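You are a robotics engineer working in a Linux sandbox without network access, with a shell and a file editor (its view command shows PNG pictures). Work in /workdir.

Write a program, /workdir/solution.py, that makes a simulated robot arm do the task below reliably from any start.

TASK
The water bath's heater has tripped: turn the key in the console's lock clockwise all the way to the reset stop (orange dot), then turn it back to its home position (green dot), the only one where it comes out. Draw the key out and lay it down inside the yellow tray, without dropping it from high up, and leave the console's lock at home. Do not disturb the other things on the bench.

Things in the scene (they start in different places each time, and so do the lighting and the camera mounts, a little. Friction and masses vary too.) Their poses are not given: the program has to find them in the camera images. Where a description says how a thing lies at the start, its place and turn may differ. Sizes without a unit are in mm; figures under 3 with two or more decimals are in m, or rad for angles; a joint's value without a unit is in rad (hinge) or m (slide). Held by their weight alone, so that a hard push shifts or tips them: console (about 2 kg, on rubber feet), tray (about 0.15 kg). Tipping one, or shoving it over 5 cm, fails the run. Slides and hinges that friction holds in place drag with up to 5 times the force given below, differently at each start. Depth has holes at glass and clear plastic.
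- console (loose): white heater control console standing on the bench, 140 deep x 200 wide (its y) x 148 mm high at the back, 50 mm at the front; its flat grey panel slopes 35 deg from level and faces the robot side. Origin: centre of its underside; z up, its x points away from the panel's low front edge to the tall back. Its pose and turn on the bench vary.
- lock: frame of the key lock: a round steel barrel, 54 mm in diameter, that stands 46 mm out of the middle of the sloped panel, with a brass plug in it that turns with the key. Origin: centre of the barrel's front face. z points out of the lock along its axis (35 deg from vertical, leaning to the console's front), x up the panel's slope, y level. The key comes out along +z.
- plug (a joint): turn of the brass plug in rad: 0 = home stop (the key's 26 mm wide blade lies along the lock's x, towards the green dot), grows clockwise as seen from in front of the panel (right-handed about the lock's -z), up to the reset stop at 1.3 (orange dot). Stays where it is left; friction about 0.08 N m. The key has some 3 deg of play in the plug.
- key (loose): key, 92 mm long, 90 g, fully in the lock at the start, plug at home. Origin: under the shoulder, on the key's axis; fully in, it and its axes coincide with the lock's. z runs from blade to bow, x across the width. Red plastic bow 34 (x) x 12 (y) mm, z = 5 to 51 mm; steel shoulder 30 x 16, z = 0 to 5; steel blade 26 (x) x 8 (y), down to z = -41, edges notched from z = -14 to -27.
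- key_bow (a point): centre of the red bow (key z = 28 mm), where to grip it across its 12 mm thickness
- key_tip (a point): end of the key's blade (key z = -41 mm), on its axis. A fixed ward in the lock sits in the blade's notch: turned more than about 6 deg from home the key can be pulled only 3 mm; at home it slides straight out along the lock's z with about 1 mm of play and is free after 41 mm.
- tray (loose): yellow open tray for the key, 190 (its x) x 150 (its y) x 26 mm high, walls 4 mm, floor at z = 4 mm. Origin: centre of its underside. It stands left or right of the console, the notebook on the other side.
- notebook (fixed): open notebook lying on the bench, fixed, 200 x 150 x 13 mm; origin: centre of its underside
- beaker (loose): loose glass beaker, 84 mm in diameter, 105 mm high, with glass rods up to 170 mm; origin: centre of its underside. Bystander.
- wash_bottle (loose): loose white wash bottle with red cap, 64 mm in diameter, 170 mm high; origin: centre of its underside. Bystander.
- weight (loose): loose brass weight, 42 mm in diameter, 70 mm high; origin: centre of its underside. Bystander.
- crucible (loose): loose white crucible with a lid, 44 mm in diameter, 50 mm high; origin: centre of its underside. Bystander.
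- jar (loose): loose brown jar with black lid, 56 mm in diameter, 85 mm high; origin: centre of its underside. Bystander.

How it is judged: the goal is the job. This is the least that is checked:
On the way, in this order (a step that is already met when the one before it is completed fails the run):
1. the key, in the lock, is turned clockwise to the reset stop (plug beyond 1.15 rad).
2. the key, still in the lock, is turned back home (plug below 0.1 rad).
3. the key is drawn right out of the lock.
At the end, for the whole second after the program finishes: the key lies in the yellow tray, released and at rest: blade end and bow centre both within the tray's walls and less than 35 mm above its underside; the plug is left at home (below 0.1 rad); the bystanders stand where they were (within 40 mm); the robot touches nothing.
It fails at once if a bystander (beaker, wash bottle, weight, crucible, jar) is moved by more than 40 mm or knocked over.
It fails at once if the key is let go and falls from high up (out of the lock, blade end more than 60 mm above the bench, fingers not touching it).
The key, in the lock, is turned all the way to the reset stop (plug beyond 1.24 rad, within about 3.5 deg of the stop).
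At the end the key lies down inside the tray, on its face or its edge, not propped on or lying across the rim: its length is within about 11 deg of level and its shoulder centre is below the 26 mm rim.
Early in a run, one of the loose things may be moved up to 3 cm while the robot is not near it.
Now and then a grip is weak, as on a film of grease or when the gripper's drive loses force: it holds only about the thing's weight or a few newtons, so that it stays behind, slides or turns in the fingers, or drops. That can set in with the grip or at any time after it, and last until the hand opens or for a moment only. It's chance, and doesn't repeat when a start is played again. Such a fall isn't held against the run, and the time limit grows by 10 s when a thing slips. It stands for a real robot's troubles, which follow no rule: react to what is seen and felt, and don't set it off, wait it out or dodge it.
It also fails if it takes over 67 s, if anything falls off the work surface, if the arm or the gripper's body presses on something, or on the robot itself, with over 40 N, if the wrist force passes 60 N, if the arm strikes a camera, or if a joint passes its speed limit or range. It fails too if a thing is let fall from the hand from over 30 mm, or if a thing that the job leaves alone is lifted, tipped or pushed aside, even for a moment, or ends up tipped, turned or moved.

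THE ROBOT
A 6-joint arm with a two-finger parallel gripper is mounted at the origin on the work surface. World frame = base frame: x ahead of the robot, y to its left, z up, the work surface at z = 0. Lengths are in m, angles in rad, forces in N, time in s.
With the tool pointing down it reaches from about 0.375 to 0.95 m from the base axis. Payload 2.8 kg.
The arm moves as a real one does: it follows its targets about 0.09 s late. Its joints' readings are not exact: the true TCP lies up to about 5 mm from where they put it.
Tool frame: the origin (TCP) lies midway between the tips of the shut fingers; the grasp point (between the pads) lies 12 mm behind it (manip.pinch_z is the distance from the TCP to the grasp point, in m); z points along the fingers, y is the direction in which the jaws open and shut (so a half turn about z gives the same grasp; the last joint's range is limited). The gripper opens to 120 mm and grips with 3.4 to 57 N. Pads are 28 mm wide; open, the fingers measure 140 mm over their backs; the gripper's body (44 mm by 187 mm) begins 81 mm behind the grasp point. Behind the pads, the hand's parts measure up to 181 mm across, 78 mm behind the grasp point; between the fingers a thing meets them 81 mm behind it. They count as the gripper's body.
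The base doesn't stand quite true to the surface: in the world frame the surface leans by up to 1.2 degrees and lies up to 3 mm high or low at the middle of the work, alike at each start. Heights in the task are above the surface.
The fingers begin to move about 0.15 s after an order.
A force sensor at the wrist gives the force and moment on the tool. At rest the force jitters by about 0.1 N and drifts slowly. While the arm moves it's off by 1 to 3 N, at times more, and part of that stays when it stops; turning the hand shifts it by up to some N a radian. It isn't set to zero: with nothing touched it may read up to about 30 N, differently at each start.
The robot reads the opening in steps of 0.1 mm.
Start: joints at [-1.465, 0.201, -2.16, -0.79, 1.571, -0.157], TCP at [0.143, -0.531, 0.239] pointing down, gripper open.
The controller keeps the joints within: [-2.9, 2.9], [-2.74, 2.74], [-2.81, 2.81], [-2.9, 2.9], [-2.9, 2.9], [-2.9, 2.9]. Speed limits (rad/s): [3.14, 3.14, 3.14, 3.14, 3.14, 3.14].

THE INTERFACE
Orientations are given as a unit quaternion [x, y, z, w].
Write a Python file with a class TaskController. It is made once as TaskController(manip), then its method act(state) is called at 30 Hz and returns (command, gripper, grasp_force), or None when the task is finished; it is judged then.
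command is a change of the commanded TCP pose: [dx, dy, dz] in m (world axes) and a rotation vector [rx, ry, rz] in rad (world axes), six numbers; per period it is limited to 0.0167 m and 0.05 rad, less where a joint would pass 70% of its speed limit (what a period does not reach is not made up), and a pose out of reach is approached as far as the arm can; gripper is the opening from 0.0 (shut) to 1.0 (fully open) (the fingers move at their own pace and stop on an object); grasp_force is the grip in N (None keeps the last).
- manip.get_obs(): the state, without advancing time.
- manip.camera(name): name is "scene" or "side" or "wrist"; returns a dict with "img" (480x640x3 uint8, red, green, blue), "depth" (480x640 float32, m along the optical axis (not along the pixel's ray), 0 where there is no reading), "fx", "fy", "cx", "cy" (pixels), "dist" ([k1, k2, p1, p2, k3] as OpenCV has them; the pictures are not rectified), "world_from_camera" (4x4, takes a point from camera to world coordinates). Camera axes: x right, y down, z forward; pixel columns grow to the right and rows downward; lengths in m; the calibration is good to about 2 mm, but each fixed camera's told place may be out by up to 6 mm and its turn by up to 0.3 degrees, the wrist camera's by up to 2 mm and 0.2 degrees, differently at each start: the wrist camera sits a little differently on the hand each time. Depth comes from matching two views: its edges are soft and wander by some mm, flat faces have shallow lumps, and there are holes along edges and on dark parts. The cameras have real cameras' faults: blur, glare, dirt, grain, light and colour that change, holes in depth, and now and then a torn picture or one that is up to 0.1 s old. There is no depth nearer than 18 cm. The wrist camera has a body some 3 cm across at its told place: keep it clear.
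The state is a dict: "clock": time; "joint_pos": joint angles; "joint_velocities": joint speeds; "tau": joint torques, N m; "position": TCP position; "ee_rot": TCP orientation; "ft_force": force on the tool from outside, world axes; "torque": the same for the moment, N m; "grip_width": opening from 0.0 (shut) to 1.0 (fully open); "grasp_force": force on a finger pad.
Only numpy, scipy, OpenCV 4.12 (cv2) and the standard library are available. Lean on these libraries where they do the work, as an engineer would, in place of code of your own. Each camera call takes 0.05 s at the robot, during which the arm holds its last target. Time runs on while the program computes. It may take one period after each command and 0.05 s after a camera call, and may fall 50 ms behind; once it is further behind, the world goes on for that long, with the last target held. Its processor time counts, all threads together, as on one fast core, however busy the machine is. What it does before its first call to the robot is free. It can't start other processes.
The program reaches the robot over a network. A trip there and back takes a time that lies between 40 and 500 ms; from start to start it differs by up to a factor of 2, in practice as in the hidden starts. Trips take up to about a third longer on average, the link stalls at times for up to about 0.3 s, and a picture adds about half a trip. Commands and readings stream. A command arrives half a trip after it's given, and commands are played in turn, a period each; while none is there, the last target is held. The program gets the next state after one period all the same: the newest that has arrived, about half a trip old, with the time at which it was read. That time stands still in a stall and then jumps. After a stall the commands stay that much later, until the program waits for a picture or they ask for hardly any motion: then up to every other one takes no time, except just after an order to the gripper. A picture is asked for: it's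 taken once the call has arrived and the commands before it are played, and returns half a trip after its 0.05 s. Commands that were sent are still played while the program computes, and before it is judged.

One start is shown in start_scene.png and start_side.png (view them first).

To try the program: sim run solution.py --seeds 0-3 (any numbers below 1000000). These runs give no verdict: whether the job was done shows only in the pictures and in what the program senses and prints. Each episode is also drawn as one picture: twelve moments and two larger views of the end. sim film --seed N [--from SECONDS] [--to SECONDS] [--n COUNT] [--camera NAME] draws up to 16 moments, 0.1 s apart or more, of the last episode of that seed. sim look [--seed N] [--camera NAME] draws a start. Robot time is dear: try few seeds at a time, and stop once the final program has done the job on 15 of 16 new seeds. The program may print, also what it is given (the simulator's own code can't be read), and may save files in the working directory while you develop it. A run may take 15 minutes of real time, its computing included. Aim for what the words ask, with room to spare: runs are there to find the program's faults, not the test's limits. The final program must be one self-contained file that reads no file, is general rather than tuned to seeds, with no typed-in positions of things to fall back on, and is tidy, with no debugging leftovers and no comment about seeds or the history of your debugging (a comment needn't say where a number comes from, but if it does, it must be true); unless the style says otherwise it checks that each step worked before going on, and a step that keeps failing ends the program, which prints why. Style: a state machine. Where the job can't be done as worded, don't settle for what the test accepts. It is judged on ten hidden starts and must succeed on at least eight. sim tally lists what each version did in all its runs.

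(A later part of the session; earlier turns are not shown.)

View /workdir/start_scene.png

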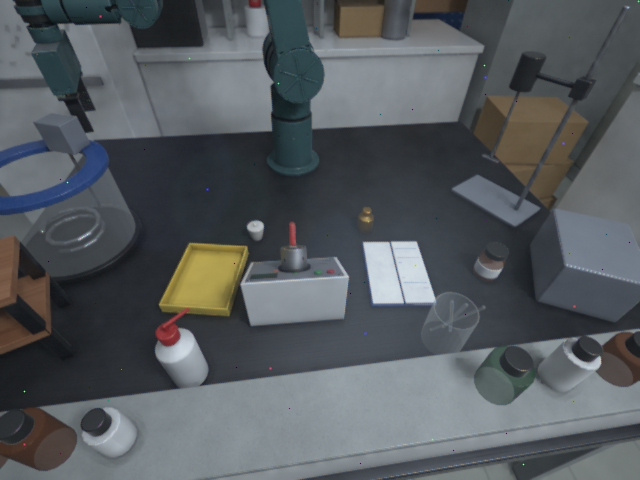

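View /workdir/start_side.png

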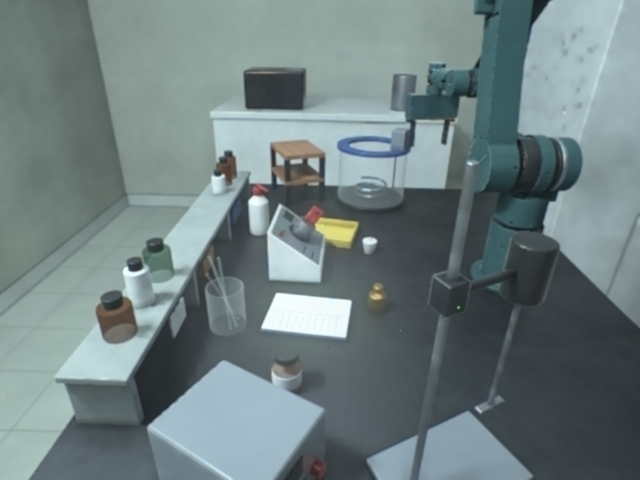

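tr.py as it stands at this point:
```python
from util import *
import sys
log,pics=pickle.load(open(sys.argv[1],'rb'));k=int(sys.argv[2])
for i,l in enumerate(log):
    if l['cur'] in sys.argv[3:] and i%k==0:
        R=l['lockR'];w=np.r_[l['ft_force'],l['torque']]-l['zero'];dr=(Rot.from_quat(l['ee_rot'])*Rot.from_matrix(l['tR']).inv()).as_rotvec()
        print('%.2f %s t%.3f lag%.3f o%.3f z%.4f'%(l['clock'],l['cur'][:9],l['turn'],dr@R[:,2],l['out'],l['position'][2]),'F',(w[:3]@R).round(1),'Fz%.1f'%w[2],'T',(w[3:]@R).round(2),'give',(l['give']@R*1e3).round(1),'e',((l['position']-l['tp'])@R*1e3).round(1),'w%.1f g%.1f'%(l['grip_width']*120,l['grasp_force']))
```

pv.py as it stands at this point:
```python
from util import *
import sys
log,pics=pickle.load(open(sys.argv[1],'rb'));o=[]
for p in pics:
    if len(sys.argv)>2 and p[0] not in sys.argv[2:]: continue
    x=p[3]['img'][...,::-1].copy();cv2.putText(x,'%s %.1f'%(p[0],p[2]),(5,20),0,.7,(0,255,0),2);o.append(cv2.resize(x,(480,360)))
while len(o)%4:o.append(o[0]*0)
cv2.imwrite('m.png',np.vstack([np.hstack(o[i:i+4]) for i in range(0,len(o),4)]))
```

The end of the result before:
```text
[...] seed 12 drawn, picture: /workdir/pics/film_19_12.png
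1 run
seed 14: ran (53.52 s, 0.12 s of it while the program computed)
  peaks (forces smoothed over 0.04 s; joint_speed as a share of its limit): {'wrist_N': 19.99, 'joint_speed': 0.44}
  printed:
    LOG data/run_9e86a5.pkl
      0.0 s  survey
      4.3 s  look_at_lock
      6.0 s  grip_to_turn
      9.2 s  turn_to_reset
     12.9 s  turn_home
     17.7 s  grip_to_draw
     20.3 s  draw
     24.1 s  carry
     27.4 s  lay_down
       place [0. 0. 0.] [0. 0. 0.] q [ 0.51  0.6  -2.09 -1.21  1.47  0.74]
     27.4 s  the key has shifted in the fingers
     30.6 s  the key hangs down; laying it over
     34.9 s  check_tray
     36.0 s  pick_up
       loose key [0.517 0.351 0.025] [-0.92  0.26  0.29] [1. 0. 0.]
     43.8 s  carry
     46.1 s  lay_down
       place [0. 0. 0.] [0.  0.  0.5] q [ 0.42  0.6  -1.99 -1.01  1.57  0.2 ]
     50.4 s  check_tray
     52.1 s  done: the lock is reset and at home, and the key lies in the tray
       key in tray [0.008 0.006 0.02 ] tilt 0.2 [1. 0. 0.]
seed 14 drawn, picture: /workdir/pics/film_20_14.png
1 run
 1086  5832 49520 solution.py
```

```bash
cd /workdir; python3 tr.py data/run_9e86a5.pkl 6 lay_down | head -48 | tail -26| cut -c1-150; python3 pv.py data/run_9e86a5.pkl carry check_tray; cat solution.py
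```

View /workdir/m.png

```bash
cd /workdir; sed -n 230,700p solution.py
```

```text
31.92 lay_down t-0.049 lag-0.004 o0.080 z0.0558 F [4.6 0.9 3.7] Fz5.6 T [ 0.14 -0.6  -0.04] give [ 0.5 -0.1 -0.2] e [15.4 -9.3 -9. ] w12.4 g4.0
32.13 lay_down t-0.049 lag-0.002 o0.080 z0.0543 F [ 2.1 -0.1  2. ] Fz2.9 T [ 0.08 -0.32 -0.  ] give [ 0.5 -0.1 -0.2] e [ 16.8 -10.3  -7. ] w12.0 g4.0
32.33 lay_down t-0.049 lag-0.000 o0.080 z0.0530 F [ 1.9 -0.3  1.5] Fz2.3 T [-0.13 -0.23  0.08] give [ 0.5 -0.1 -0.2] e [ 19.4 -10.2  -3. ] w12.0 g4.0
32.52 lay_down t-0.049 lag-0.001 o0.080 z0.0521 F [ 1.2 -0.1  1.7] Fz2.1 T [-0.12 -0.21  0.09] give [ 0.5 -0.1 -0.2] e [21.2 -7.4  3.9] w12.0 g4.0
32.71 lay_down t-0.049 lag-0.002 o0.080 z0.0491 F [2.4 0.2 6.1] Fz6.4 T [-0.03  0.15  0.01] give [ 0.5 -0.1 -0.2] e [18.4 -2.3 12.2] w12.0 g4.0
32.92 lay_down t-0.049 lag0.000 o0.080 z0.0371 F [1.4 0.3 2. ] Fz2.5 T [ 0.05 -0.01 -0.02] give [ 0.5 -0.1 -0.2] e [ 8.5  0.3 13.7] w12.0 g4.0
33.12 lay_down t-0.049 lag0.001 o0.080 z0.0268 F [ 0.8 -0.5  1.6] Fz1.8 T [ 0.02 -0.05  0.01] give [ 0.5 -0.1 -0.2] e [ 4.  -1.  11.7] w12.0 g4.0
33.33 lay_down t-0.049 lag0.001 o0.080 z0.0198 F [ 0.3 -0.1  1.5] Fz1.5 T [-0.03 -0.03  0.02] give [ 0.5 -0.1 -0.2] e [ 3.1 -0.5  8. ] w12.0 g4.0
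33.52 lay_down t-0.049 lag0.000 o0.080 z0.0146 F [ 1.8 -0.3  4.9] Fz5.0 T [-0.12 -0.02  0.06] give [ 0.5 -0.1 -0.2] e [ 1.6 -0.1  3.5] w12.0 g4.0
33.73 lay_down t-0.049 lag-0.001 o0.080 z0.0133 F [ 4.7 -0.9  8.3] Fz9.5 T [-0.22 -0.08  0.13] give [ 0.5 -0.1 -0.2] e [2.9 0.5 1.1] w12.0 g4.0
33.92 lay_down t-0.049 lag-0.001 o0.080 z0.0126 F [ 4.3 -1.   8.5] Fz9.4 T [-0.23 -0.05  0.13] give [ 0.5 -0.1 -0.2] e [2.5 0.5 0.5] w12.0 g4.0
34.12 lay_down t-0.049 lag-0.001 o0.080 z0.0126 F [ 4.3 -0.9  8.4] Fz9.4 T [-0.23 -0.07  0.12] give [ 0.5 -0.1 -0.2] e [2.5 0.5 0.5] w12.0 g4.0
34.32 lay_down t-0.049 lag-0.001 o0.080 z0.0110 F [ 1.3 -0.2  1. ] Fz1.6 T [-0.03 -0.08  0.03] give [ 0.5 -0.1 -0.2] e [ 0.4  0.4 -0.5] w37.6 g0.0
34.52 lay_down t-0.049 lag-0.000 o0.080 z0.0106 F [ 0.9 -0.4  1.3] Fz1.5 T [-0.01 -0.    0.01] give [ 0.5 -0.1 -0.2] e [-11.2   0.5 -16.9] w41.7 g0.0
34.73 lay_down t-0.049 lag0.001 o0.080 z0.0130 F [-1.  -1.4 -0.8] Fz-1.3 T [-0.02  0.05  0.01] give [ 0.5 -0.1 -0.2] e [-25.1   0.3 -35.6] w41.8 g0.0
46.26 lay_down t-0.049 lag-0.000 o0.080 z0.1195 F [ 0.3  0.2 -0. ] Fz0.1 T [ 0.   -0.   -0.01] give [0. 0. 0.] e [ 2.  -0.   3.1] w11.8 g50.0
46.46 lay_down t-0.049 lag-0.000 o0.080 z0.1166 F [ 0.2 -0.4  0.3] Fz0.3 T [ 0.01 -0.   -0.01] give [0. 0. 0.] e [ 6.9 -0.  10. ] w11.8 g50.0
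46.67 lay_down t-0.049 lag0.000 o0.080 z0.1045 F [ 0.1 -0.3 -0.2] Fz-0.1 T [-0.01 -0.    0.01] give [0. 0. 0.] e [ 9.3 -0.1 14. ] w11.8 g50.0
46.86 lay_down t-0.049 lag0.000 o0.080 z0.0891 F [-0.3  0.1 -0.8] Fz-0.9 T [ 0.01 -0.02 -0.  ] give [0. 0. 0.] e [11.7 -0.2 17.7] w11.8 g50.0
47.07 lay_down t-0.049 lag0.000 o0.080 z0.0693 F [-1.   0.3 -0.3] Fz-0.8 T [ 0.   -0.01 -0.  ] give [0. 0. 0.] e [11.  -0.3 17.6] w11.8 g50.0
47.27 lay_down t-0.049 lag0.001 o0.080 z0.0483 F [ 0.1  0.1 -0.2] Fz-0.1 T [-0.   -0.01 -0.  ] give [0. 0. 0.] e [ 6.3 -0.8 14.8] w11.8 g50.0
47.48 lay_down t-0.049 lag0.001 o0.080 z0.0321 F [ 0.5  0.5 -0.3] Fz0.1 T [ 0.01 -0.02 -0.01] give [0. 0. 0.] e [ 4.2 -0.5  9.1] w11.8 g50.0
47.65 lay_down t-0.049 lag0.000 o0.080 z0.0229 F [ 0.1  0.2 -0.3] Fz-0.2 T [-0.02 -0.01 -0.01] give [0. 0. 0.] e [ 1.2 -0.2  3.3] w11.8 g50.0
47.87 lay_down t-0.049 lag0.000 o0.080 z0.0190 F [ 0.2  0.2 -0.2] Fz0.0 T [-0.02 -0.01 -0.01] give [0. 0. 0.] e [-0.5 -0.1 -0.2] w11.8 g50.0
48.08 lay_down t-0.049 lag0.000 o0.080 z0.0193 F [-0.2  0.1 -0.2] Fz-0.3 T [ 0.01 -0.    0.  ] give [0. 0. 0.] e [0.2 0.  0.4] w11.8 g50.0
48.27 lay_down t-0.049 lag0.000 o0.080 z0.0192 F [-0.2  0.1 -0.3] Fz-0.4 T [-0.01  0.    0.01] give [0. 0. 0.] e [1.2 0.  1.8] w11.8 g50.0
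"""Reset the heater with the console's key, draw the key out and lay it in the yellow tray.

The controller is a state machine. Each state is a generator that yields one command per
period and returns the next state; a state that cannot confirm its result hands over to one
that looks again, and a state entered too often ends the program.

The key is turned with the hand on the lock's axis, feeling for both stops. It is then gripped
anew at a slant, so that it can be laid level while the hand stays high above the tray's rim.
"""
from collections import Counter, deque
from itertools import product

import cv2
import numpy as np
from scipy.optimize import least_squares
from scipy.spatial.transform import Rotation

DT = 1 / 30
X, Y, Z = np.eye(3)

# The things, from the task's description (m, rad).
PANEL_SLOPE = np.radians(35)
BARREL_HEIGHT = 0.046
RESET_ANGLE = 1.3
BOW_CENTRE = np.array([0, 0, 0.028])
BOW_HALF = np.array([0.017, 0.006, 0.023])
BOW_THICKNESS = 2 * BOW_HALF[1]
KEY_TIP = np.array([0, 0, -0.041])
KEY_MIDDLE = np.array([0, 0, 0.005])
TRAY_HALF = np.array([0.095, 0.075])
TRAY_RIM = 0.026
TRAY_WALL = 0.004
BOW_CORNERS = np.array([(sx * x, sy * y, z) for sx, sy in product((-1, 1), repeat=2)
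                        for x, y, z in ((0.0165, 0.0055, 0.005), (0.0165, 0.0055, 0.046), (0.014, 0.003, 0.051))])
TRAY_CORNERS = np.array(list(product((-TRAY_HALF[0], TRAY_HALF[0]), (-TRAY_HALF[1], TRAY_HALF[1]), (0, TRAY_RIM))))

# The robot.
STROKE = 0.120
REACH = (0.25, 0.80)                  # distances from the base at which things are looked for
HAND_LENGTH = 0.24                    # from the TCP back to the wrist
WRIST_MIN_REACH = 0.375
VIEW_POINT = np.array([0.015, 0, 0.085])   # where, in the tool frame, the wrist camera sees a thing well

# How the job is done.
TRAVEL_HEIGHT = 0.39
LOOK_PITCH = np.radians(10)
DRAW_SLANT = np.radians(78)           # between the hand and the key while it is drawn and carried
DRAW_LENGTH = 0.080
TIP_DOWN = np.radians(4)              # on its edge the key rests on the bow and the narrower blade
GRIP_OFFSET = 0.004                   # of the slanted grip above the key's axis: keeps the finger tips off the floor
TURN_GRIP, CARRY_GRIP, SOFT_GRIP, PIVOT_GRIP = 35.0, 50.0, 6.0, 4.0
PLAY = 0.08                           # the hand turns this far beyond the plug before a stop is felt
MAX_DRAG = 0.4                        # the plug's friction at its worst
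STOP_TORQUE = 0.22                    # above the plug's friction
PULL_LIMIT = 8.0
MAX_VISITS = 5
TIME_LIMIT = 67.0


class Failure(Exception):
    """The job cannot go on."""


# ---------------------------------------------------------------- geometry

class Pose:
    """A rigid transform; `a @ b` chains poses, `a(points)` maps points."""

    def __init__(self, p=(0, 0, 0), R=None):
        self.p = np.array(p, float)
        self.R = np.eye(3) if R is None else np.array(R, float)

    def __matmul__(self, other):
        return Pose(self(other.p), self.R @ other.R)

    def __call__(self, points):
        return np.asarray(points) @ self.R.T + self.p

    def inv(self):
        return Pose(-self.R.T @ self.p, self.R.T)

    def shifted(self, offset):
        return Pose(self.p + offset, self.R)

    def towards(self, other, share):
        return Pose(self.p + share * (other.p - self.p), rot(share * rotvec(other.R @ self.R.T)) @ self.R)


def rot(vector):
    return Rotation.from_rotvec(vector).as_matrix()


def rotvec(matrix):
    return Rotation.from_matrix(matrix).as_rotvec()


def norm(v):
    return float(np.linalg.norm(v))


def unit(v):
    return v / norm(v)


def limited(v, size):
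    return v * min(1.0, size / max(norm(v), 1e-12))


def axes(z, towards_x):
    """The rotation with this z axis whose x axis is nearest to `towards_x`."""
    z = unit(z)
    y = unit(np.cross(z, towards_x))
    return np.column_stack([np.cross(y, z), y, z])


def hand_down(yaw, pitch):
    """Tool orientation: camera side towards `yaw`, fingers swung from straight down that way by `pitch`."""
    return rot(yaw * Z) @ rot(-pitch * Y) @ rot(np.pi * X)


def bearing(v):
    return float(np.arctan2(v[1], v[0]))


def viewing(point, R):
    return Pose(point - R @ VIEW_POINT, R)


def overhead(spot):
    """Tool orientation for looking down at `spot`; near the base the hand leans outwards."""
    return hand_down(bearing(spot), np.clip(3 * (norm(spot[:2]) - 0.42), -0.5, LOOK_PITCH))


def fit_plane(points, origin, normal, bands):
    """Refine a plane on the points within ever narrower bands. Returns origin, normal, support."""
    for band in bands:
        near = points[np.abs((points - origin) @ normal) < band]
        if len(near) < 50:
            return origin, normal, 0
        centre = near.mean(0)
        fitted = np.linalg.eigh(np.cov(near.T))[1][:, 0]
        normal = fitted * np.sign(fitted @ normal)
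        origin = origin + normal * ((centre - origin) @ normal)
    return origin, normal, len(near)


def box_distance(points, centre, half):
    d = np.abs(points - centre) - half
    return np.linalg.norm(np.maximum(d, 0), axis=1) + np.minimum(d.max(1), 0)


def min_rectangle(points):
    """Centre, long direction and (long, short) sides of the least rectangle round plane points."""
    centre, (a, b), angle = cv2.minAreaRect((points[:, :2] * 1000).astype(np.float32))
    angle = np.radians(angle if a >= b else angle + 90)
    return np.array(centre) / 1000, np.array([np.cos(angle), np.sin(angle), 0]), np.array([max(a, b), min(a, b)]) / 1000


# ---------------------------------------------------------------- vision

class View:
    """One picture with its calibration."""

    def __init__(self, shot):
        self.rgb = cv2.GaussianBlur(cv2.medianBlur(shot["img"], 3), (0, 0), 0.8).astype(np.float32)
        self.depth = shot["depth"]
        self.K = np.array([[shot["fx"], 0, shot["cx"]], [0, shot["fy"], shot["cy"]], [0, 0, 1]])
        self.dist = np.asarray(shot["dist"], float)
        T = np.asarray(shot["world_from_camera"])
        self.pose = Pose(T[:3, 3], T[:3, :3])

    def rays(self, pixels):
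        if not len(pixels):
            return np.empty((0, 3))
        flat = cv2.undistortPoints(np.asarray(pixels, float).reshape(-1, 1, 2), self.K, self.dist).reshape(-1, 2)
        return np.column_stack([flat, np.ones(len(flat))])

    def points(self, mask=True, stride=1):
        """World points of the masked pixels that have depth."""
        rows, cols = np.nonzero(((self.depth > 0) & mask)[::stride, ::stride])
        rows, cols = rows * stride, cols * stride
        return self.pose(self.rays(np.column_stack([cols, rows])) * self.depth[rows, cols, None])

    def on_plane(self, pixels, plane):
        """Where the pixels' rays meet the xy plane of the pose `plane`, in that frame."""
        camera = plane.inv() @ self.pose
        rays = self.rays(pixels) @ camera.R.T
        return camera.p - rays * (camera.p[2] / rays[:, 2:])

    def red_blobs(self, min_area):
        r, g, b = cv2.split(self.rgb)
        redness = r - g - np.maximum(g - b, 0)
        # Glare pales parts of a red thing, so pale red counts where it has a strong red core.
        masks = self.blobs(redness, redness > 0.14 * r + 5, 0.35, min_area)
        return [mask for mask in masks if (redness[mask] > 0.24 * r[mask] + 4).sum() > mask.sum() / 6]

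    def bows(self, near, radius):
        """Mask and middle of each red thing within `radius` of `near`, nearest first; split patches are joined."""
        found = []
        for mask in self.red_blobs(120):
            points = self.points(mask)
            if len(points) < 20:
                continue
            middle = np.median(points, axis=0)
            whole = next((bow for bow in found if norm(bow[1] - middle) < 0.04), None)
            if whole:
                whole[0] |= mask
                whole[1] = np.median(self.points(whole[0]), axis=0)
            elif norm(middle - near) < radius:
                found.append([mask, middle])
        return sorted((bow for bow in found if bow[0].sum() > 400), key=lambda bow: norm(bow[1] - near))

    def yellow_blobs(self, min_area):
        r, g, b = cv2.split(self.rgb)
        yellowness = np.minimum(r, g) - b - 0.6 * np.abs(r - g)
        return self.blobs(yellowness, yellowness > 0.14 * g + 4, 0.2, min_area)

    @staticmethod
    def blobs(strength, seed, fringe, min_area):
        """Masks of the largest patches of `seed`, each trimmed of its faint, blurred fringe."""
        seed = cv2.morphologyEx(seed.astype(np.uint8), cv2.MORPH_CLOSE, np.ones((3, 3), np.uint8))
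        _, labels, stats, _ = cv2.connectedComponentsWithStats(seed)
        areas = stats[1:, cv2.CC_STAT_AREA]
        masks = [labels == i + 1 for i in np.argsort(-areas)[:16] if areas[i] >= min_area]
        return [mask & (strength > fringe * np.median(strength[mask])) for mask in masks]

    def outline(self, mask):
        """The mask's edge pixels that lie on its convex hull and clear of the picture's border."""
        contours, _ = cv2.findContours(mask.astype(np.uint8), cv2.RETR_EXTERNAL, cv2.CHAIN_APPROX_NONE)
        if not contours:
            return np.empty((0, 2))
        edge = np.vstack(contours).reshape(-1, 2).astype(float)
        inside = (edge > 1).all(1) & (edge < np.array(mask.shape[::-1]) - 2).all(1)
        edge = edge[inside & (hull_distance(edge, edge) > -2.5)]
        return edge[::max(1, len(edge) // 120)]

    def fit(self, mask, corners, guess, free, surface=None):
        """Fit a convex thing's pose to the mask's outline and, given `surface`, to its depth.

        `free` lists the degrees of freedom (x, y, z, rx, ry, rz in the thing's frame) to vary;
        `surface` is the thing's box (centre, half sizes). Returns the pose and its mean misfit in pixels.
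        """
        edge = self.outline(mask)
        if len(edge) < 20:
            return guess, np.inf
        edge = self.rays(edge)[:, :2] * self.K[0, 0]
        solid = self.points(cv2.erode(mask.astype(np.uint8), np.ones((7, 7), np.uint8)) > 0) if surface else []
        solid = solid[::max(1, len(solid) // 60)]
        to_camera = self.pose.inv()
        pivot = corners.mean(0)

        def pose_of(values):
            step = np.zeros(6)
            step[free] = values
            turn = rot(step[3:] / 30)
            return guess @ Pose(step[:3] / 1000 + pivot - turn @ pivot, turn)

        def misfit(values):
            pose = pose_of(values)
            seen = to_camera(pose(corners))
            errors = hull_distance(edge, seen[:, :2] / seen[:, 2:] * self.K[0, 0])
            if len(solid):
                errors = np.r_[errors, 1200 * box_distance(pose.inv()(solid), *surface)]
            return errors

        result = least_squares(misfit, np.zeros(len(free)), loss="soft_l1", max_nfev=25, ftol=1e-3)
        return pose_of(result.x), float(np.abs(result.fun).mean())


def hull_distance(points, corners):
    """Signed distance (positive outside) from plane points to the sides of the corners' convex hull."""
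    hull = corners[cv2.convexHull(corners.astype(np.float32), returnPoints=False).ravel()]
    if len(hull) < 3:
        return np.zeros(len(points))
    sides = np.roll(hull, -1, axis=0) - hull
< truncated lines 302-816 >
...ot; the flat pads square the key up."""
        yield from self.open_to(0.035)
        self.key_turn = float(np.clip(self.key_turn, 0, RESET_ANGLE))
        yield from self.move(self.turning_pose().shifted(self.give))
        yield from self.settle()
        return (yield from self.take_hold())

    def take_hold(self):
        if not (yield from self.grip(self.turning_pose(), BOW_THICKNESS, TURN_GRIP)):
            return self.let_go_in_lock
        return self.turn_home if self.reset_done else self.turn_to_reset

    def turn_to_reset(self):
        recovery = yield from self.turn_to_stop(+1, RESET_ANGLE + PLAY)
        self.reset_done = recovery is None
        return recovery or self.turn_home

    def turn_home(self):
        recovery = yield from self.turn_to_stop(-1, -PLAY)
        if recovery:
            return recovery
        self.at_home = True
        # Ease off the stop, into the middle of the key's play.
        for _ in range(10):
            self.key_turn += (PLAY + 0.01) / 10
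            yield self.giving_way(self.turning_pose())
        yield from self.wait(0.2)
        # The key has shown the hand where, sideways, the lock really is.
        self.lock = self.lock @ Pose(Y * self.lock.inv()(self.state["position"]))
        self.key_out = 0.0
        return self.grip_to_draw

    def grip_to_draw(self):
        """Swing the open fingers round the bow to the slanted grip."""
        yield from self.open_to(0.04)
        self.tray = find_tray(self.look("scene"), self.bench) or self.tray
        self.hand_on_key = self.bow_grip(DRAW_SLANT)
        self.rest = rot(TIP_DOWN * Y) @ axes(-X, Z)
        grip = self.key_in_lock(self.key_turn, self.key_out) @ self.hand_on_key
        start = self.target
        yield from self.follow(lambda u: start.towards(grip, u).shifted(self.lock.R[:, 2] * 0.008 * np.sin(np.pi * u)),
                               self.duration(grip, 0.1))
        yield from self.arrive(grip)
        self.give = np.zeros(3)
        if not (yield from self.grip(grip, BOW_THICKNESS, CARRY_GRIP)):
            return self.let_go_in_lock
        self.held_rows = bow_in_hand(self.look("wrist"))
        return self.draw

    def slide_key(self, out, top_speed):
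        """Slide the held key along the lock's axis to `out`. False if it sticks or the grip gives way."""
        sense = np.sign(out - self.key_out)
        speed = 0.0
        while sense * (out - self.key_out) > 1e-4:
            if -sense * self.wrench()[:3] @ self.lock.R[:, 2] > PULL_LIMIT or (sense > 0 and not self.grip_is_firm()):
                return False
            near_ward = self.key_out < 0.007
            speed = min(speed + 0.15 * DT, 0.008 if near_ward else top_speed, 0.006 + 4 * abs(out - self.key_out))
            self.key_out += sense * speed * DT
            yield self.giving_way(self.key_in_lock(self.key_turn, self.key_out) @ self.hand_on_key)
        return True

    def draw(self):
        """Pull the key half way, see that it has come along, then pull it clear."""
        came = yield from self.slide_key(max(self.key_out, 0.025), 0.03)
        if not came and self.grip_is_firm():
            self.at_home = False
        # If only the picture keeps objecting, pull on: the fingers will tell whether they hold the key.
        if came and (self.visits["draw"] > 2 or not self.key_has_shifted()):
            self.key_drawn = True
            came = yield from self.slide_key(DRAW_LENGTH, 0.06)
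            if came or self.key_out > -KEY_TIP[2]:
                yield from self.slide_clear()
                if not self.key_is_lost():
                    return self.carry
        self.say("the key did not come along")
        if not self.key_is_lost():
            yield from self.slide_key(0.0, 0.03)
        return self.let_go_in_lock

    def slide_clear(self):
        """Finish the pull, however the grip holds: past the blade's length there is no going back in."""
        if self.key_out < DRAW_LENGTH - 0.001:
            yield from self.move(self.key_in_lock(self.key_turn, DRAW_LENGTH).shifted(self.give) @ self.hand_on_key, 0.08)

    def laying_pose(self, place):
        """Tool pose with the held key resting on the tray's floor, its middle at `place`."""
        lowest = (BOW_CORNERS @ self.rest.T)[:, 2].min()
        middle = self.rest @ KEY_MIDDLE
        return self.tray @ place @ Pose([-middle[0], -middle[1], TRAY_WALL - lowest], self.rest) @ self.hand_on_key

    def choose_place(self):
        """The middle of the tray, unless the gripper's body has more room beside it or turned a little."""
        near = self.tall_things[np.linalg.norm((self.tall_things - self.tray.p)[:, :2], axis=1) < 0.2]
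        places = [Pose(Y * side, rot(yaw * Z)) for yaw, side in product((0, 0.5, -0.5), (0, 0.022, -0.022))]
        self.place = max(places, key=lambda place: min(body_clearance(near, self.laying_pose(place)), 0.035))

    def carry(self):
        """Bring the key over the tray, and measure the tray afresh."""
        self.choose_place()
        over = self.laying_pose(self.place).shifted(Z * 0.11)
        start = self.target

        def path(u):
            pose = start.towards(over, u)
            return pose.shifted(Z * (start.p[2] - pose.p[2]) * (1 - u * u))

        if (yield from self.follow(path, self.duration(over, 0.3), self.key_is_lost)):
            return self.find_key
        yield from self.arrive(over)
        for camera in ("wrist", "wrist", "scene", "side"):
            tray = find_tray(self.look(camera), self.bench)
            if tray:
                self.tray = tray if tray.R[:, 0] @ self.tray.R[:, 0] > 0 else tray @ Pose(R=rot(np.pi * Z))
                self.key_shifted = self.key_has_shifted(over_tray=True)
                yield self.target
                return self.find_key if self.key_is_lost() else self.lay_down
        return self.carry

    def lay_down(self):
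        """Lower the key until it is felt to touch the tray's floor, and let go."""
        goal = self.laying_pose(self.place)
        blade = (self.tray @ self.place).R @ self.rest @ -Z
        blade = unit(blade * [1, 1, 0])
        clearance, speed = 0.010, 0.009
        if self.key_shifted:
            self.say("the key has shifted in the fingers")
            goal = goal.shifted(blade * 0.02)
            clearance, speed = 0.08, 0.018
        self.tare()
        yield from self.move(goal.shifted(Z * clearance), 0.1, lambda: self.wrench()[2] > 5 or self.key_is_lost())
        yield from self.settle()
        for _ in range(4):
            if self.wrench()[2] < 4:
                break
            yield from self.move(self.target.shifted(Z * 0.008))
            yield from self.settle()
        self.tare()
        touched = not self.key_is_lost() and (yield from self.lower(goal.p[2] - 0.012, speed, 2.0))
        if self.key_is_lost():
            return self.find_key
        if not touched:
            self.say("the tray's floor was not felt")
            yield from self.move(goal.shifted(Z * 0.11))
            return self.carry
        if self.target.p[2] > goal.p[2] + 0.009:
            yield from self.tip_over(goal.p[2], blade)
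        yield from self.open_to(self.held_width + 0.03)
        self.key_laid = True
        yield from self.move(self.target.shifted(Z * 0.05), speed=0.15)
        return self.check_tray

    def tip_over(self, bottom, blade):
        """The key rests on its tip: grip it lightly and swing the hand back and down round the tip."""
        self.say("the key hangs down; laying it over")
        self.grip_force = PIVOT_GRIP
        lying = BOW_HALF[0] + GRIP_OFFSET
        height = self.target.p[2] - bottom + lying
        length = norm(BOW_CENTRE - KEY_TIP)
        if height > 0.75 * length:
            # It may be standing upright: first draw the grip over the corner of the blade's flat end.
            length = height
            yield from self.move(self.target.shifted(-blade * 0.014 - Z * 0.001), speed=0.04)
        start = self.target
        first, last = np.arcsin(height / length), np.arcsin(lying / length)

        def path(u):
            # Once the key leans far enough its tip slides, and the hand need only go down.
            angle = first + u * (last - first)
            back = length * max(0.0, min(np.cos(angle), 0.68) - np.cos(first))
            return start.shifted(Z * (length * np.sin(angle) - height) - blade * back)

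        yield from self.follow(path, 0.4 + 1.5 * (first - last), lambda: self.wrench()[2] > 20)
        yield from self.settle()

    def view_of(self, spot):
        """A pose from which the wrist camera sees `spot` well, with the hand clear of tall things."""
        near = self.tall_things[np.linalg.norm((self.tall_things - spot)[:, :2], axis=1) < 0.3]
        poses = []
        for side, yaw in product((0, 0.04, -0.04), (0, 0.6, -0.6, 1.2, -1.2)):
            pose = viewing(spot, rot(yaw * Z) @ overhead(spot)) @ Pose(Y * side)
            height = 0.19 if norm((pose.p - self.lock.p)[:2]) < 0.16 else 0.14
            poses.append(Pose([*pose.p[:2], max(pose.p[2], height)], pose.R))
        return max(poses, key=lambda pose: min(body_clearance(near, pose), 0.04))

    def rise(self, height):
        if self.target.p[2] < height - 0.005:
            yield from self.move(Pose([*self.target.p[:2], height], self.target.R))

    def inspect(self, spot, pose):
        """Look from `pose`, then from higher up, at the key lying about `spot`. True if its pose was found."""
        self.opening = 0.11
        for lift in (0.0, 0.04):
            yield from self.arrive(pose.shifted(Z * lift))
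            for _ in range(2):
                view = self.look("wrist")
                self.loose_key = measure_loose_key(view, spot, self.bench)
                yield self.target
                if self.loose_key:
                    self.surroundings = view.points(stride=3)
                    if self.by_tray(spot):
                        self.tray = find_tray(view, self.bench) or self.tray
                    return True
        return False

    def by_tray(self, point):
        return (np.abs(self.tray.inv()(point)[:2]) < TRAY_HALF + 0.01).all()

    def check_tray(self):
        """Look whether the key lies as it should."""
        over = Pose([*self.target.p[:2], self.tray.p[2] + 0.125], self.target.R)
        if not (yield from self.inspect(self.tray.p, over)):
            return self.find_key
        return None if lies_in_tray(self.loose_key, self.tray) else self.pick_up

    def find_key(self):
        """The key is not where it should be: look for it with all the cameras."""
        if self.key_laid and self.state["clock"] > TIME_LIMIT - 14:
            raise Failure("the key was laid in the tray, but there is no time left to confirm that by sight")
        self.opening = 0.11
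        yield from self.rise(0.22)
        if self.visits["find_key"] > 1:
            share = (0.5, 0.0, 0.8)[self.visits["find_key"] % 3]
            spot = self.lock.towards(self.tray, share).p * [0.9, 0.9, 0]
            yield from self.swing(Pose(spot + Z * 0.28, overhead(spot)))
        yield from self.settle()
        seen = [found for camera in ("wrist", "scene", "side")
                for found in loose_red_spots(self.look(camera), self.bench, self.lock)]
        spots = []
        for _, spot in sorted(seen, key=lambda found: -found[0]):
            near_route = min(norm(spot - self.lock.towards(self.tray, u).p) for u in (0, 0.5, 1)) < 0.25
            if near_route and all(norm(spot - other) > 0.04 for other in spots):
                spots.append(spot)
        for spot in spots[:2]:
            if norm(spot - self.lock(BOW_CENTRE + Z * 0.015)) < 0.03:
                yield from self.rise(0.22)
                yield from self.swing(self.lock_view())
                return self.look_at_lock
            pose = self.view_of(spot)
            yield from self.rise(0.22)
            yield from self.swing(Pose([*pose.p[:2], max(pose.p[2], 0.2)], pose.R))
            if (yield from self.inspect(spot, pose)):
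                return None if lies_in_tray(self.loose_key, self.tray) else self.pick_up
        return self.find_key

    def choose_grip(self, up, outward, opening):
        """Of the grips from above on the lying key's bow, the plainest that has room. In the key's frame."""
        key = self.loose_key
        seen = np.vstack([self.surroundings, self.look("scene").points(stride=2)])
        cloud = np.vstack([seen[seen[:, 2] < self.target.p[2] - 0.01], self.tall_things])
        cloud = cloud[np.linalg.norm(cloud - key.p, axis=1) < 0.22]
        close = cloud[np.linalg.norm(cloud - key(BOW_CENTRE), axis=1) < 0.11]
        cloud = cloud[cloud[:, 2] > 0.04]

        def trouble(grip):
            hand = key @ grip
            cramped = max(0.0, WRIST_MIN_REACH - norm(hand(-Z * HAND_LENGTH)[:2]))
            return (finger_clashes(close, hand, opening) // 10 + 1000 * max(0.0, 0.01 - body_clearance(cloud, hand))
                    + 200 * cramped)

        depth = min(abs(up @ BOW_HALF), 0.01) - 0.002
        grips = [Pose(BOW_CENTRE + Z * along + up * (0.014 * abs(np.sin(pitch)) - depth), axes(-up, outward) @ rot(pitch * Y))
                 for pitch, along in product((0, 0.3, -0.3, 0.6, -0.6), (-0.006, 0.008))]
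        return min(grips, key=trouble)

    def pick_up(self):
        """Take the lying key by its bow."""
        key = self.loose_key
        self.key_laid = False
        up = upper_axis(key)
        thickness = 2 * abs(np.cross(up, Z) @ BOW_HALF)
        self.opening = opening = thickness + 0.018
        outward = 1 if key.R[:2, 2] @ key.p[:2] > 0 else -1
        self.rest = axes(X * outward, Z) @ axes(Z, up).T
        grip = key @ self.choose_grip(up, Z * outward, opening)
        above = grip @ Pose(-Z * 0.05)
        yield from self.arrive(Pose([*above.p[:2], max(above.p[2], 0.19)], grip.R))
        self.tare()
        for goal, speed in ((above, 0.12), (grip, 0.045)):
            if (yield from self.move(goal, speed, stop=lambda: norm(self.wrench()[:3]) > 6)):
                yield from self.move(self.measured() @ Pose(-Z * 0.002))
                break
        yield from self.settle()
        self.give = np.zeros(3)
        self.hand_on_key = key.inv() @ self.target
        held = norm(self.target.p - grip.p) < 0.008 and (yield from self.grip(self.target, thickness, CARRY_GRIP))
        if not held:
            self.say("the key was not gripped")
            yield from self.open_to(opening)
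            yield from self.move(above)
            yield from self.rise(0.19)
            seen = yield from self.inspect(key.p, self.view_of(key(BOW_CENTRE)))
            return self.pick_up if seen else self.find_key
        self.held_rows = bow_in_hand(self.look("wrist"))
        yield from self.move(above, speed=0.15)
        yield from self.rise(0.2)
        return self.find_key if self.key_is_lost() else self.carry
Exception ignored on flushing sys.stdout:
BrokenPipeError: [Errno 32] Broken pipe
```

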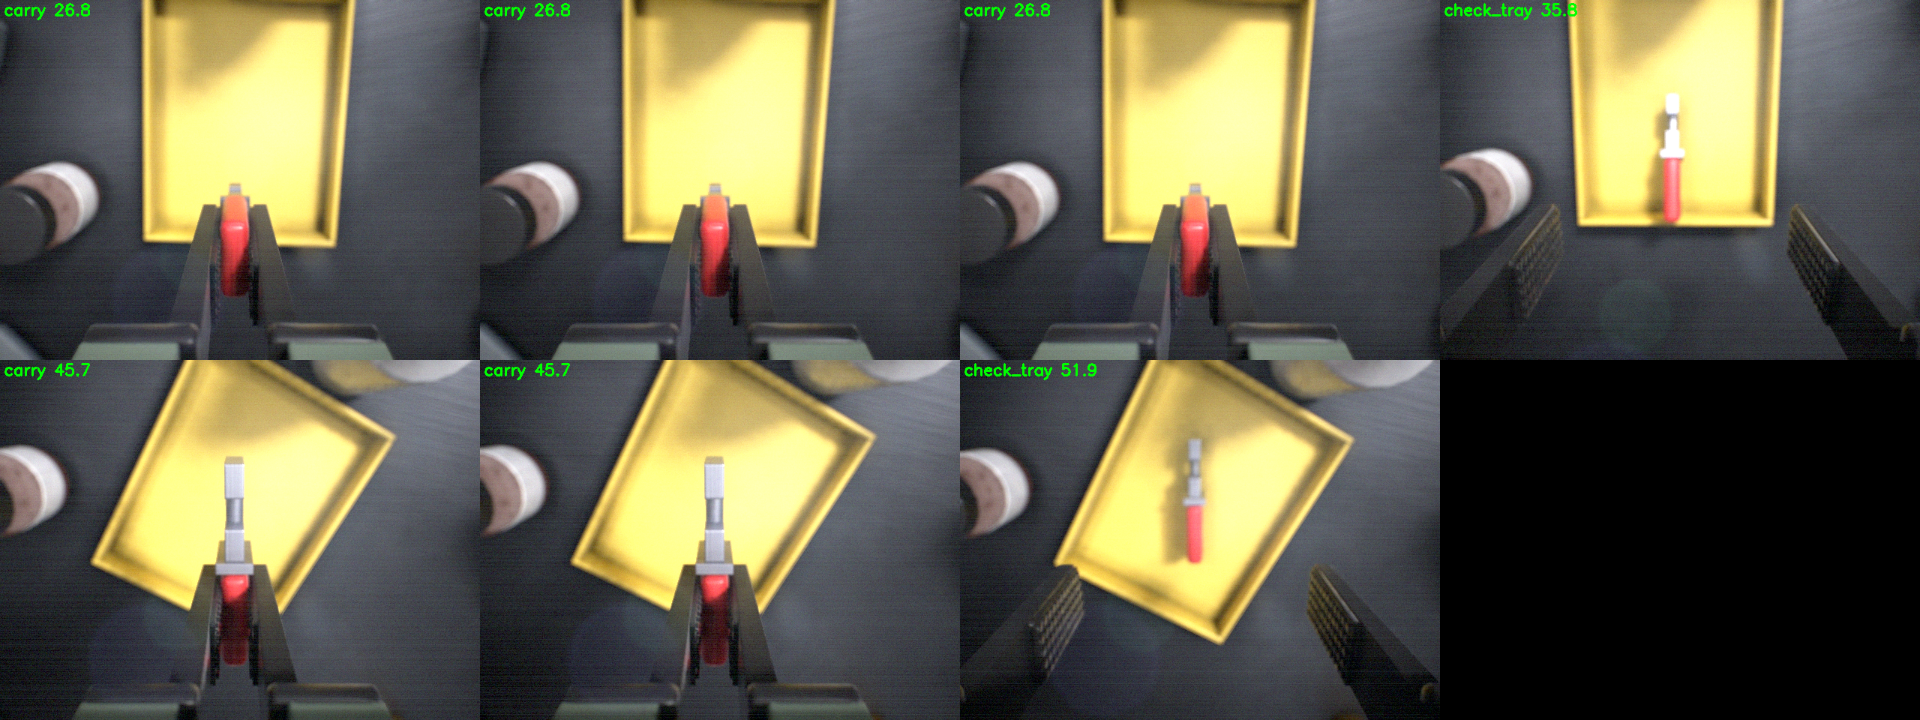

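```text
        if not contours:
            return np.empty((0, 2))
        edge = np.vstack(contours).reshape(-1, 2).astype(float)
        inside = (edge > 1).all(1) & (edge < np.array(mask.shape[::-1]) - 2).all(1)
        edge = edge[inside & (hull_distance(edge, edge) > -2.5)]
        return edge[::max(1, len(edge) // 120)]

    def fit(self, mask, corners, guess, free, surface=None):
        """Fit a convex thing's pose to the mask's outline and, given `surface`, to its depth.

        `free` lists the degrees of freedom (x, y, z, rx, ry, rz in the thing's frame) to vary;
        `surface` is the thing's box (centre, half sizes). Returns the pose and its mean misfit in pixels.
        """
        edge = self.outline(mask)
        if len(edge) < 20:
            return guess, np.inf
        edge = self.rays(edge)[:, :2] * self.K[0, 0]
        solid = self.points(cv2.erode(mask.astype(np.uint8), np.ones((7, 7), np.uint8)) > 0) if surface else []
        solid = solid[::max(1, len(solid) // 60)]
        to_camera = self.pose.inv()
        pivot = corners.mean(0)

        def pose_of(values):
            step = np.zeros(6)
            step[free] = values
            turn = rot(step[3:] / 30)
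            return guess @ Pose(step[:3] / 1000 + pivot - turn @ pivot, turn)

        def misfit(values):
            pose = pose_of(values)
            seen = to_camera(pose(corners))
            errors = hull_distance(edge, seen[:, :2] / seen[:, 2:] * self.K[0, 0])
            if len(solid):
                errors = np.r_[errors, 1200 * box_distance(pose.inv()(solid), *surface)]
            return errors

        result = least_squares(misfit, np.zeros(len(free)), loss="soft_l1", max_nfev=25, ftol=1e-3)
        return pose_of(result.x), float(np.abs(result.fun).mean())


def hull_distance(points, corners):
    """Signed distance (positive outside) from plane points to the sides of the corners' convex hull."""
    hull = corners[cv2.convexHull(corners.astype(np.float32), returnPoints=False).ravel()]
    if len(hull) < 3:
        return np.zeros(len(points))
    sides = np.roll(hull, -1, axis=0) - hull
    normals = sides[:, ::-1] * [1, -1] / np.linalg.norm(sides, axis=1, keepdims=True)
    return (points @ normals.T - (hull * normals).sum(1)).max(1)


def within_reach(points):
    distance = np.hypot(points[..., 0], points[..., 1])
    return (distance > REACH[0]) & (distance < REACH[1]) & (points[..., 0] > 0)


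def find_bench(cloud):
    origin, normal, support = fit_plane(cloud[within_reach(cloud)], np.zeros(3), Z, (0.02, 0.008, 0.004, 0.003))
    return Pose(origin, axes(normal, X)) if support else None


def find_lock(view, cloud, bench):
    """Rough pose of the lock: under the red patch that has a sloped panel round it."""
    best, best_support = None, 60
    for mask in view.red_blobs(25):
        points = view.points(mask)
        if len(points) < 8:
            continue
        bow = np.median(points, axis=0)
        if not within_reach(bow) or not 0.11 < bench.inv()(bow)[2] < 0.21:
            continue
        near = cloud[np.linalg.norm(cloud - bow, axis=1) < 0.15]
        for yaw in bearing(bow) + np.radians(np.arange(-70, 71, 4)):
            R = bench.R @ rot(yaw * Z) @ rot(-PANEL_SLOPE * Y)
            panel = Pose(bow - R[:, 2] * (BOW_CENTRE[2] + BARREL_HEIGHT), R)
            local = panel.inv()(near)
            local = local[(np.abs(local) < [0.075, 0.09, 0.025]).all(1) & (np.hypot(local[:, 0], local[:, 1]) > 0.035)]
            counts, edges = np.histogram(local[:, 2], bins=25, range=(-0.025, 0.025))
            counts = np.convolve(counts, np.ones(3), "same")
            if counts.max() > best_support:
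                best_support = counts.max()
                best = panel @ Pose(Z * (edges[counts.argmax()] + 0.001 + BARREL_HEIGHT))
    return best


def measure_lock(view, guess, bench):
    """From a close view: the lock's pose, and the key's turn and how far it stands out. None if unsure."""
    bows = view.bows(guess(BOW_CENTRE), 0.07)
    if not bows:
        return None
    mask, bow = bows[0]
    cloud = view.points(stride=3)
    normal = guess.R[:, 2]
    origin = bow - normal * (BOW_CENTRE[2] + BARREL_HEIGHT)
    for bands in ((0.03, 0.012, 0.005), (0.004, 0.002)):
        radius = np.linalg.norm(np.cross(cloud - origin, normal), axis=1)
        origin, normal, support = fit_plane(cloud[(radius > 0.04) & (radius < 0.08)], origin, normal, bands)
    up = bench.R[:, 2]
    if support < 400 or abs(np.arccos(normal @ up) - PANEL_SLOPE) > np.radians(3):
        return None
    face = Pose(origin + normal * BARREL_HEIGHT, axes(normal, up))
    local = face.inv()(cloud)
    on_face = (np.hypot(local[:, 0], local[:, 1]) < 0.025) & (np.abs(local[:, 2]) < 0.004)
    if on_face.sum() > 30:
        face = face @ Pose(Z * np.median(local[on_face, 2]))
    fits = [view.fit(mask, BOW_CORNERS, face @ Pose(R=rot(-turn * Z)), [0, 1, 2, 5], (BOW_CENTRE, BOW_HALF))
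            for turn in (0.1, 0.9)]
    key, misfit = min(fits, key=lambda fit: fit[1])
    if misfit > 3:
        return None
    key = face.inv() @ key
    out = key.p[2] if key.p[2] > 0.004 else 0.0
    return centre_on_plug(view, face @ Pose(key.p * [1, 1, 0])), -bearing(key.R[:, 0]), out


def centre_on_plug(view, lock):
    """Shift the lock's pose on to the middle of the brass plug, if that shows well: the key leans in its play."""
    r, g, b = cv2.split(view.rgb)
    rows, cols = np.nonzero((g - b > 0.2 * g + 3) & (r > g) & (r < 1.9 * g))
    if len(rows) < 300:
        return lock
    near = np.linalg.norm(view.on_plane(np.column_stack([cols, rows]), lock), axis=1) < 0.028
    if near.sum() < 300:
        return lock
    mask = np.zeros(r.shape, bool)
    mask[rows[near], cols[near]] = True
    edge = view.on_plane(view.outline(mask), lock)[:, :2] * 1000
    circle = least_squares(lambda c: np.linalg.norm(edge - c[:2], axis=1) - c[2], [0, 0, 22], loss="cauchy", f_scale=0.5)
    sound = len(edge) > 40 and norm(circle.x[:2]) < 5 and np.median(np.abs(circle.fun)) < 0.7
    return lock @ Pose([*circle.x[:2] / 1000, 0]) if sound else lock


def find_tray(view, bench):
    """Pose of the tray, its x axis pointing away from the robot. None if unsure."""
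    parts = []
    for mask in view.yellow_blobs(400):
        points = view.points(mask, stride=2)
        if len(points) > 50:
            middle = np.median(points, axis=0)
            if within_reach(middle) and abs(bench.inv()(middle)[2]) < TRAY_RIM:
                parts.append((mask, points, middle))
    # The hand and the key may cut the tray's patch into several.
    parts = [part for part in parts if norm(part[2] - parts[0][2]) < 0.13 and part[0].sum() > parts[0][0].sum() / 6]
    if not parts:
        return None
    mask = np.any([part[0] for part in parts], axis=0)
    heights = bench.inv()(np.vstack([part[1] for part in parts]))[:, 2] - TRAY_WALL
    floor = heights[np.abs(heights) < 0.009]
    base = bench @ Pose(Z * (np.median(floor) if len(floor) > len(heights) / 2 else 0))
    edge = view.outline(mask)
    if len(edge) < 20:
        return None
    centre, along, _ = min_rectangle(view.on_plane(edge, base @ Pose(Z * TRAY_RIM)))
    guesses = [base @ Pose([*centre, 0], axes(Z, x if x[:2] @ centre > 0 else -x)) for x in (along, np.cross(Z, along))]
    tray, misfit = min((view.fit(mask, TRAY_CORNERS, guess, [0, 1, 5]) for guess in guesses), key=lambda fit: fit[1])
    return tray if misfit * norm(tray.p - view.pose.p) / view.K[0, 0] < 0.008 else None


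def bow_in_hand(view):
    """First and last picture row of the bow between the fingers, or None."""
    column, row = view.K[:2, 2].astype(int)
    counts = sum((mask[:, column - 35:column + 35].sum(1) for mask in view.red_blobs(200)), np.zeros(len(view.rgb)))
    rows = np.nonzero(counts > 14)[0]
    rows = rows[rows > row - 20]
    return rows[[0, -1]] if len(rows) > 20 else None


def blade_shows(view, key):
    """Whether something other than the yellow tray is seen where this key's blade should end."""
    seen = view.pose.inv()(key(KEY_TIP + Z * 0.005 + upper_axis(key) * [0.013, 0.004, 0]))
    column, row = (view.K @ seen / seen[2])[:2].astype(int)
    yellow = sum((mask[row:row + 6, column - 25:column + 25] for mask in view.yellow_blobs(400)), np.zeros(1))
    return yellow.size <= 1 or (yellow == 0).all(0).sum() > 10


def loose_red_spots(view, bench, lock):
    """(amount of red, middle) of each patch that may be the fallen key's bow."""
    spots = []
    for mask in view.red_blobs(15):
        points = view.points(mask)
        if len(points) < 6:
            continue
        spot = np.median(points, axis=0)
        area = mask.sum() * (norm(spot - view.pose.p) / view.K[0, 0]) ** 2
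        r, g, _ = view.rgb[mask].mean(0)
        ceiling = 0.19 if norm((spot - lock.p)[:2]) < 0.09 else 0.06
        if within_reach(spot) and bench.inv()(spot)[2] < ceiling and 2.5e-4 < area < 3e-3 and r - g > 18:
            spots.append((area * (r - g) / r, spot))
    return spots


def measure_loose_key(view, near, bench):
    """From a close view: the pose of the key lying about `near`. None if unsure."""
    cloud = view.points(stride=2)
    for mask, middle in view.bows(near, 0.12):
        points = view.points(cv2.erode(mask.astype(np.uint8), np.ones((5, 5), np.uint8)) > 0)
        if len(points) < 40 or (view.depth[mask] > 0).mean() < 0.6:
            continue
        _, facing, _ = fit_plane(points, middle, bench.R[:, 2], (0.03, 0.004, 0.002))
        fits = []
        # On its face the bow's tilt is that of the red plane; on its edge it can only tilt lengthwise.
        for on_face, up in ((True, facing), (False, bench.R[:, 2])):
            top = Pose(middle, axes(up, X))
            centre, along, _ = min_rectangle(view.on_plane(view.outline(mask), top))
            along = top.R @ along
            R = axes(along, np.cross(up, along) if on_face else up)
            guess = Pose(top([*centre, -BOW_HALF[1 if on_face else 0]]) - R @ BOW_CENTRE, R)
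            free = [0, 1, 2, 4] if on_face else [0, 1, 2, 3, 4]
            fits.append(view.fit(mask, BOW_CORNERS, guess, free, (BOW_CENTRE, BOW_HALF)))
        key, misfit = min(fits, key=lambda fit: fit[1])
        if misfit > 3:
            continue
        around = cloud[np.linalg.norm(cloud - middle, axis=1) < 0.1]
        ends = [key, key @ Pose(2 * BOW_CENTRE, rot(np.pi * X))]
        votes = [blade_votes(around, end) for end in ends]
        if max(votes) > 30 and max(votes) > 1.5 * min(votes):
            return ends[int(np.argmax(votes))]
    return None


def upper_axis(key):
    """Of the key's x and y axes and their opposites, the one that points most nearly up (key frame)."""
    return max((X, -X, Y, -Y), key=lambda axis: (key.R @ axis)[2])


def blade_votes(cloud, key):
    """How many more points lie where the upper side of this key's blade would be than lie beside it."""
    up = upper_axis(key)
    top = up * [0.013, 0.004, 0] + Z * -0.02
    half = np.where(np.abs(up) > 0, 0.005, [0.012, 0.006, 0.02])
    local = key.inv()(cloud)
    left, on, right = ((box_distance(local, top + side * np.cross(up, Z), half) < 0).sum() for side in (-0.03, 0, 0.03))
    return on - min(left, right)


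def lies_in_tray(key, tray):
    key = tray.inv() @ key
    ends = key([KEY_TIP, BOW_CENTRE + Z * BOW_HALF[2]])
    inside = (np.abs(ends[:, :2]) < TRAY_HALF - TRAY_WALL).all()
    return inside and abs(key.R[2, 2]) < np.sin(np.radians(10)) and key.p[2] < TRAY_RIM


def body_clearance(cloud, hand):
    """Room between the points (bar a few strays) and the gripper's body and camera on their way in to `hand`."""
    local = hand.inv()(cloud)
    distances = np.minimum(box_distance(local, [0, 0, -0.22], [0.025, 0.094, 0.13]),
                           box_distance(local, [0.083, 0, -0.245], [0.02, 0.02, 0.105]))
    return np.partition(distances, 5)[5] if len(distances) > 5 else np.inf


def finger_clashes(cloud, hand, opening):
    """How many points the open fingers would sweep on their way in to `hand`."""
    local = hand.inv()(cloud)
    local[:, 1] = np.abs(local[:, 1])
    return int((box_distance(local, [0, opening / 2 + 0.005, -0.08], [0.014, 0.005, 0.075]) < 0.002).sum())


# ---------------------------------------------------------------- controller

class TaskController:
    def __init__(self, manip):
        self.manip = manip
        self.pinch = Z * manip.pinch_z
        self.machine = self.run()
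        self.state = None
        self.target = None                 # commanded TCP pose
        self.opening = STROKE
        self.grip_force = TURN_GRIP
        self.wrenches = deque(maxlen=12)
        self.zero = np.zeros(6)            # the force sensor's reading with nothing touched
        self.give = np.zeros(3)            # how far the hand has given way to forces
        self.visits = Counter()

        self.bench = self.lock = self.tray = None
        self.tall_things = None            # points of everything that the gripper's body might meet
        self.key_turn = self.key_out = 0.0
        self.reset_done = self.at_home = self.key_drawn = self.key_laid = False
        self.hand_on_key = None            # tool pose in the key's frame
        self.rest = None                   # orientation in which to lay the key, its length along x
        self.place = Pose()                # where in the tray to lay it
        self.held_width = None
        self.held_rows = None
        self.key_shifted = False
        self.loose_key = None
        self.surroundings = None           # points round the loose key

    def act(self, state):
        self.state = state
        self.wrenches.append(np.r_[state["ft_force"], state["torque"]])
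        if self.target is None:
            self.target = self.measured()
        wanted = next(self.machine, None)
        if wanted is None:
            return None
        step = limited(wanted.p - self.target.p, 0.016)
        turn = limited(rotvec(wanted.R @ self.target.R.T), 0.048)
        self.target = Pose(self.target.p + step, rot(turn) @ self.target.R)
        return np.r_[step, turn], self.opening / STROKE, self.grip_force

    def run(self):
        state = self.survey
        try:
            while state:
                self.visits[state.__name__] += 1
                if self.visits[state.__name__] > MAX_VISITS:
                    raise Failure(f"{state.__name__} keeps failing")
                self.say(state.__name__)
                state = yield from state()
            self.say("done: the lock is reset and at home, and the key lies in the tray")
        except Failure as failure:
            self.say(f"giving up: {failure}")

    def say(self, text):
        print(f"{self.state['clock']:5.1f} s  {text}")

    # ---- senses

    def measured(self):
        return Pose(self.state["position"], Rotation.from_quat(self.state["ee_rot"]).as_matrix())

    def width(self):
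        return self.state["grip_width"] * STROKE

    def wrench(self, samples=3):
        return np.mean(list(self.wrenches)[-samples:], axis=0) - self.zero

    def tare(self):
        self.zero = self.zero + self.wrench(6)

    def look(self, camera):
        return View(self.manip.camera(camera))

    def grip_is_firm(self):
        return abs(self.width() - self.held_width) < 0.002 and self.state["grasp_force"] > 0.8 * self.grip_force

    def key_is_lost(self):
        return self.width() < 0.004

    def key_has_shifted(self, over_tray=False):
        """Compare the key in the hand with the picture taken when it was gripped."""
        for _ in range(2):
            view = self.look("wrist")
            rows = bow_in_hand(view)
            same = rows is not None and self.held_rows is not None and np.abs(rows - self.held_rows).max() < 9
            if same and (not over_tray or blade_shows(view, self.measured() @ self.hand_on_key.inv())):
                return False
        return True

    # ---- motions: each yields the TCP poses to command

    def wait(self, seconds):
        for _ in range(round(seconds / DT)):
            yield self.target

    def follow(self, path, seconds, stop=None):
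        """Run smoothly along path(0..1). Returns True if `stop` cut the motion short."""
        steps = max(round(seconds / DT), 8)
        for i in range(1, steps + 1):
            if stop and stop():
                return True
            yield path(0.5 - 0.5 * np.cos(np.pi * i / steps))
        return False

    def duration(self, goal, speed, spin=0.8):
        return np.pi / 2 * max(norm(goal.p - self.target.p) / speed, norm(rotvec(goal.R @ self.target.R.T)) / spin)

    def move(self, goal, speed=0.25, stop=None):
        start = self.target
        return (yield from self.follow(lambda u: start.towards(goal, u), self.duration(goal, speed), stop))

    def swing(self, goal, speed=0.35):
        """Move round the base rather than straight, climbing early or coming down late."""
        start = self.target

        def path(u):
            radius = (1 - u) * norm(start.p[:2]) + u * norm(goal.p[:2])
            angle = (1 - u) * bearing(start.p) + u * bearing(goal.p)
            rise = u ** 3 if goal.p[2] < start.p[2] else 1 - (1 - u) ** 3
            height = start.p[2] + rise * (goal.p[2] - start.p[2])
            return Pose([radius * np.cos(angle), radius * np.sin(angle), height], start.towards(goal, u).R)

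        yield from self.follow(path, self.duration(goal, speed))

    def settle(self):
        """Wait until the arm stands still."""
        recent = deque(maxlen=7)
        yield from self.wait(0.2)
        for _ in range(45):
            recent.append(np.r_[self.state["clock"], self.state["joint_pos"]])
            spread = np.ptp(recent, axis=0)
            if spread[0] > 0.15 and spread[1:].max() < 0.002:
                return
            yield self.target

    def arrive(self, goal, speed=0.25):
        """Move to `goal`, and make up for whatever part of the commands the arm did not carry out."""
        for _ in range(2):
            yield from self.move(goal, speed)
            yield from self.settle()
            actual = self.measured()
            if norm(actual.p - goal.p) < 0.0015 and norm(rotvec(actual.R @ goal.R.T)) < 0.006:
                return
            self.target = actual
        if norm(actual.p - goal.p) > 0.02:
            raise Failure("the arm cannot reach its goal")

    def giving_way(self, pose, slack=4.0):
        """`pose`, shifted little by little so that the force on the hand stays about `slack`."""
        force = self.wrench()[:3]
        excess = force - limited(force, slack)
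        self.give = limited(self.give + limited(0.0006 * excess, 0.008) * DT, 0.008)
        return pose.shifted(self.give)

    def close_on(self, pose, thickness, force):
        """Shut the fingers gently, letting the hand centre itself, then grip. True if they hold `thickness`."""
        self.opening, self.grip_force = 0.0, SOFT_GRIP
        widths = deque(maxlen=5)
        for i in range(45):
            widths.append(self.width())
            if i > 10 and np.ptp(widths) < 0.0003 and widths[-1] < thickness + 0.008:
                break
            yield self.giving_way(pose, slack=2.5)
        self.grip_force = force
        for i in range(30):
            self.held_width = self.width()
            if i > 12 and abs(self.held_width - thickness) < 0.002 and self.grip_is_firm():
                return True
            yield self.giving_way(pose, slack=2.5)
        return False

    def grip(self, pose, thickness, force):
        """Grip where the hand stands, opening and trying once more if the grip is poor. True if it holds."""
        self.tare()
        for _ in range(2):
            if (yield from self.close_on(pose, thickness, force)):
                return True
            self.say("the grip is poor")
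            yield from self.open_to(thickness + 0.018)
        return False

    def open_to(self, opening):
        self.opening = opening
        for _ in range(60):
            if self.width() > opening - 0.006:
                return
            yield self.target
        raise Failure("the fingers do not open")

    def bow_grip(self, slant):
        """Tool pose in the key's frame: jaws across the bow, the hand swung towards the key's +x by `slant`."""
        R = rot(slant * Y) @ rot(np.pi * X)
        return Pose(BOW_CENTRE + X * GRIP_OFFSET * np.sin(slant) + R @ self.pinch, R)

    def key_in_lock(self, turn, out=0.0):
        return self.lock @ Pose(Z * out, rot(-turn * Z))

    def turning_pose(self):
        return self.key_in_lock(self.key_turn) @ self.bow_grip(0)

    def lock_view(self, pitch=LOOK_PITCH):
        return viewing(self.lock(BOW_CENTRE), hand_down(bearing(self.lock.R[:, 0]), pitch))

    def turn_to_stop(self, sense, stop):
        """Turn the key until it is felt to meet the stop expected at the angle `stop`.

        Returns None if it did, or else the state in which to recover.
        """
        start, speed = self.key_turn, 0.0
        drag = deque([MAX_DRAG], maxlen=12)
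        while sense * (self.key_turn - stop) < 0.2:
            if not self.grip_is_firm():
                self.say("the grip gave way")
```

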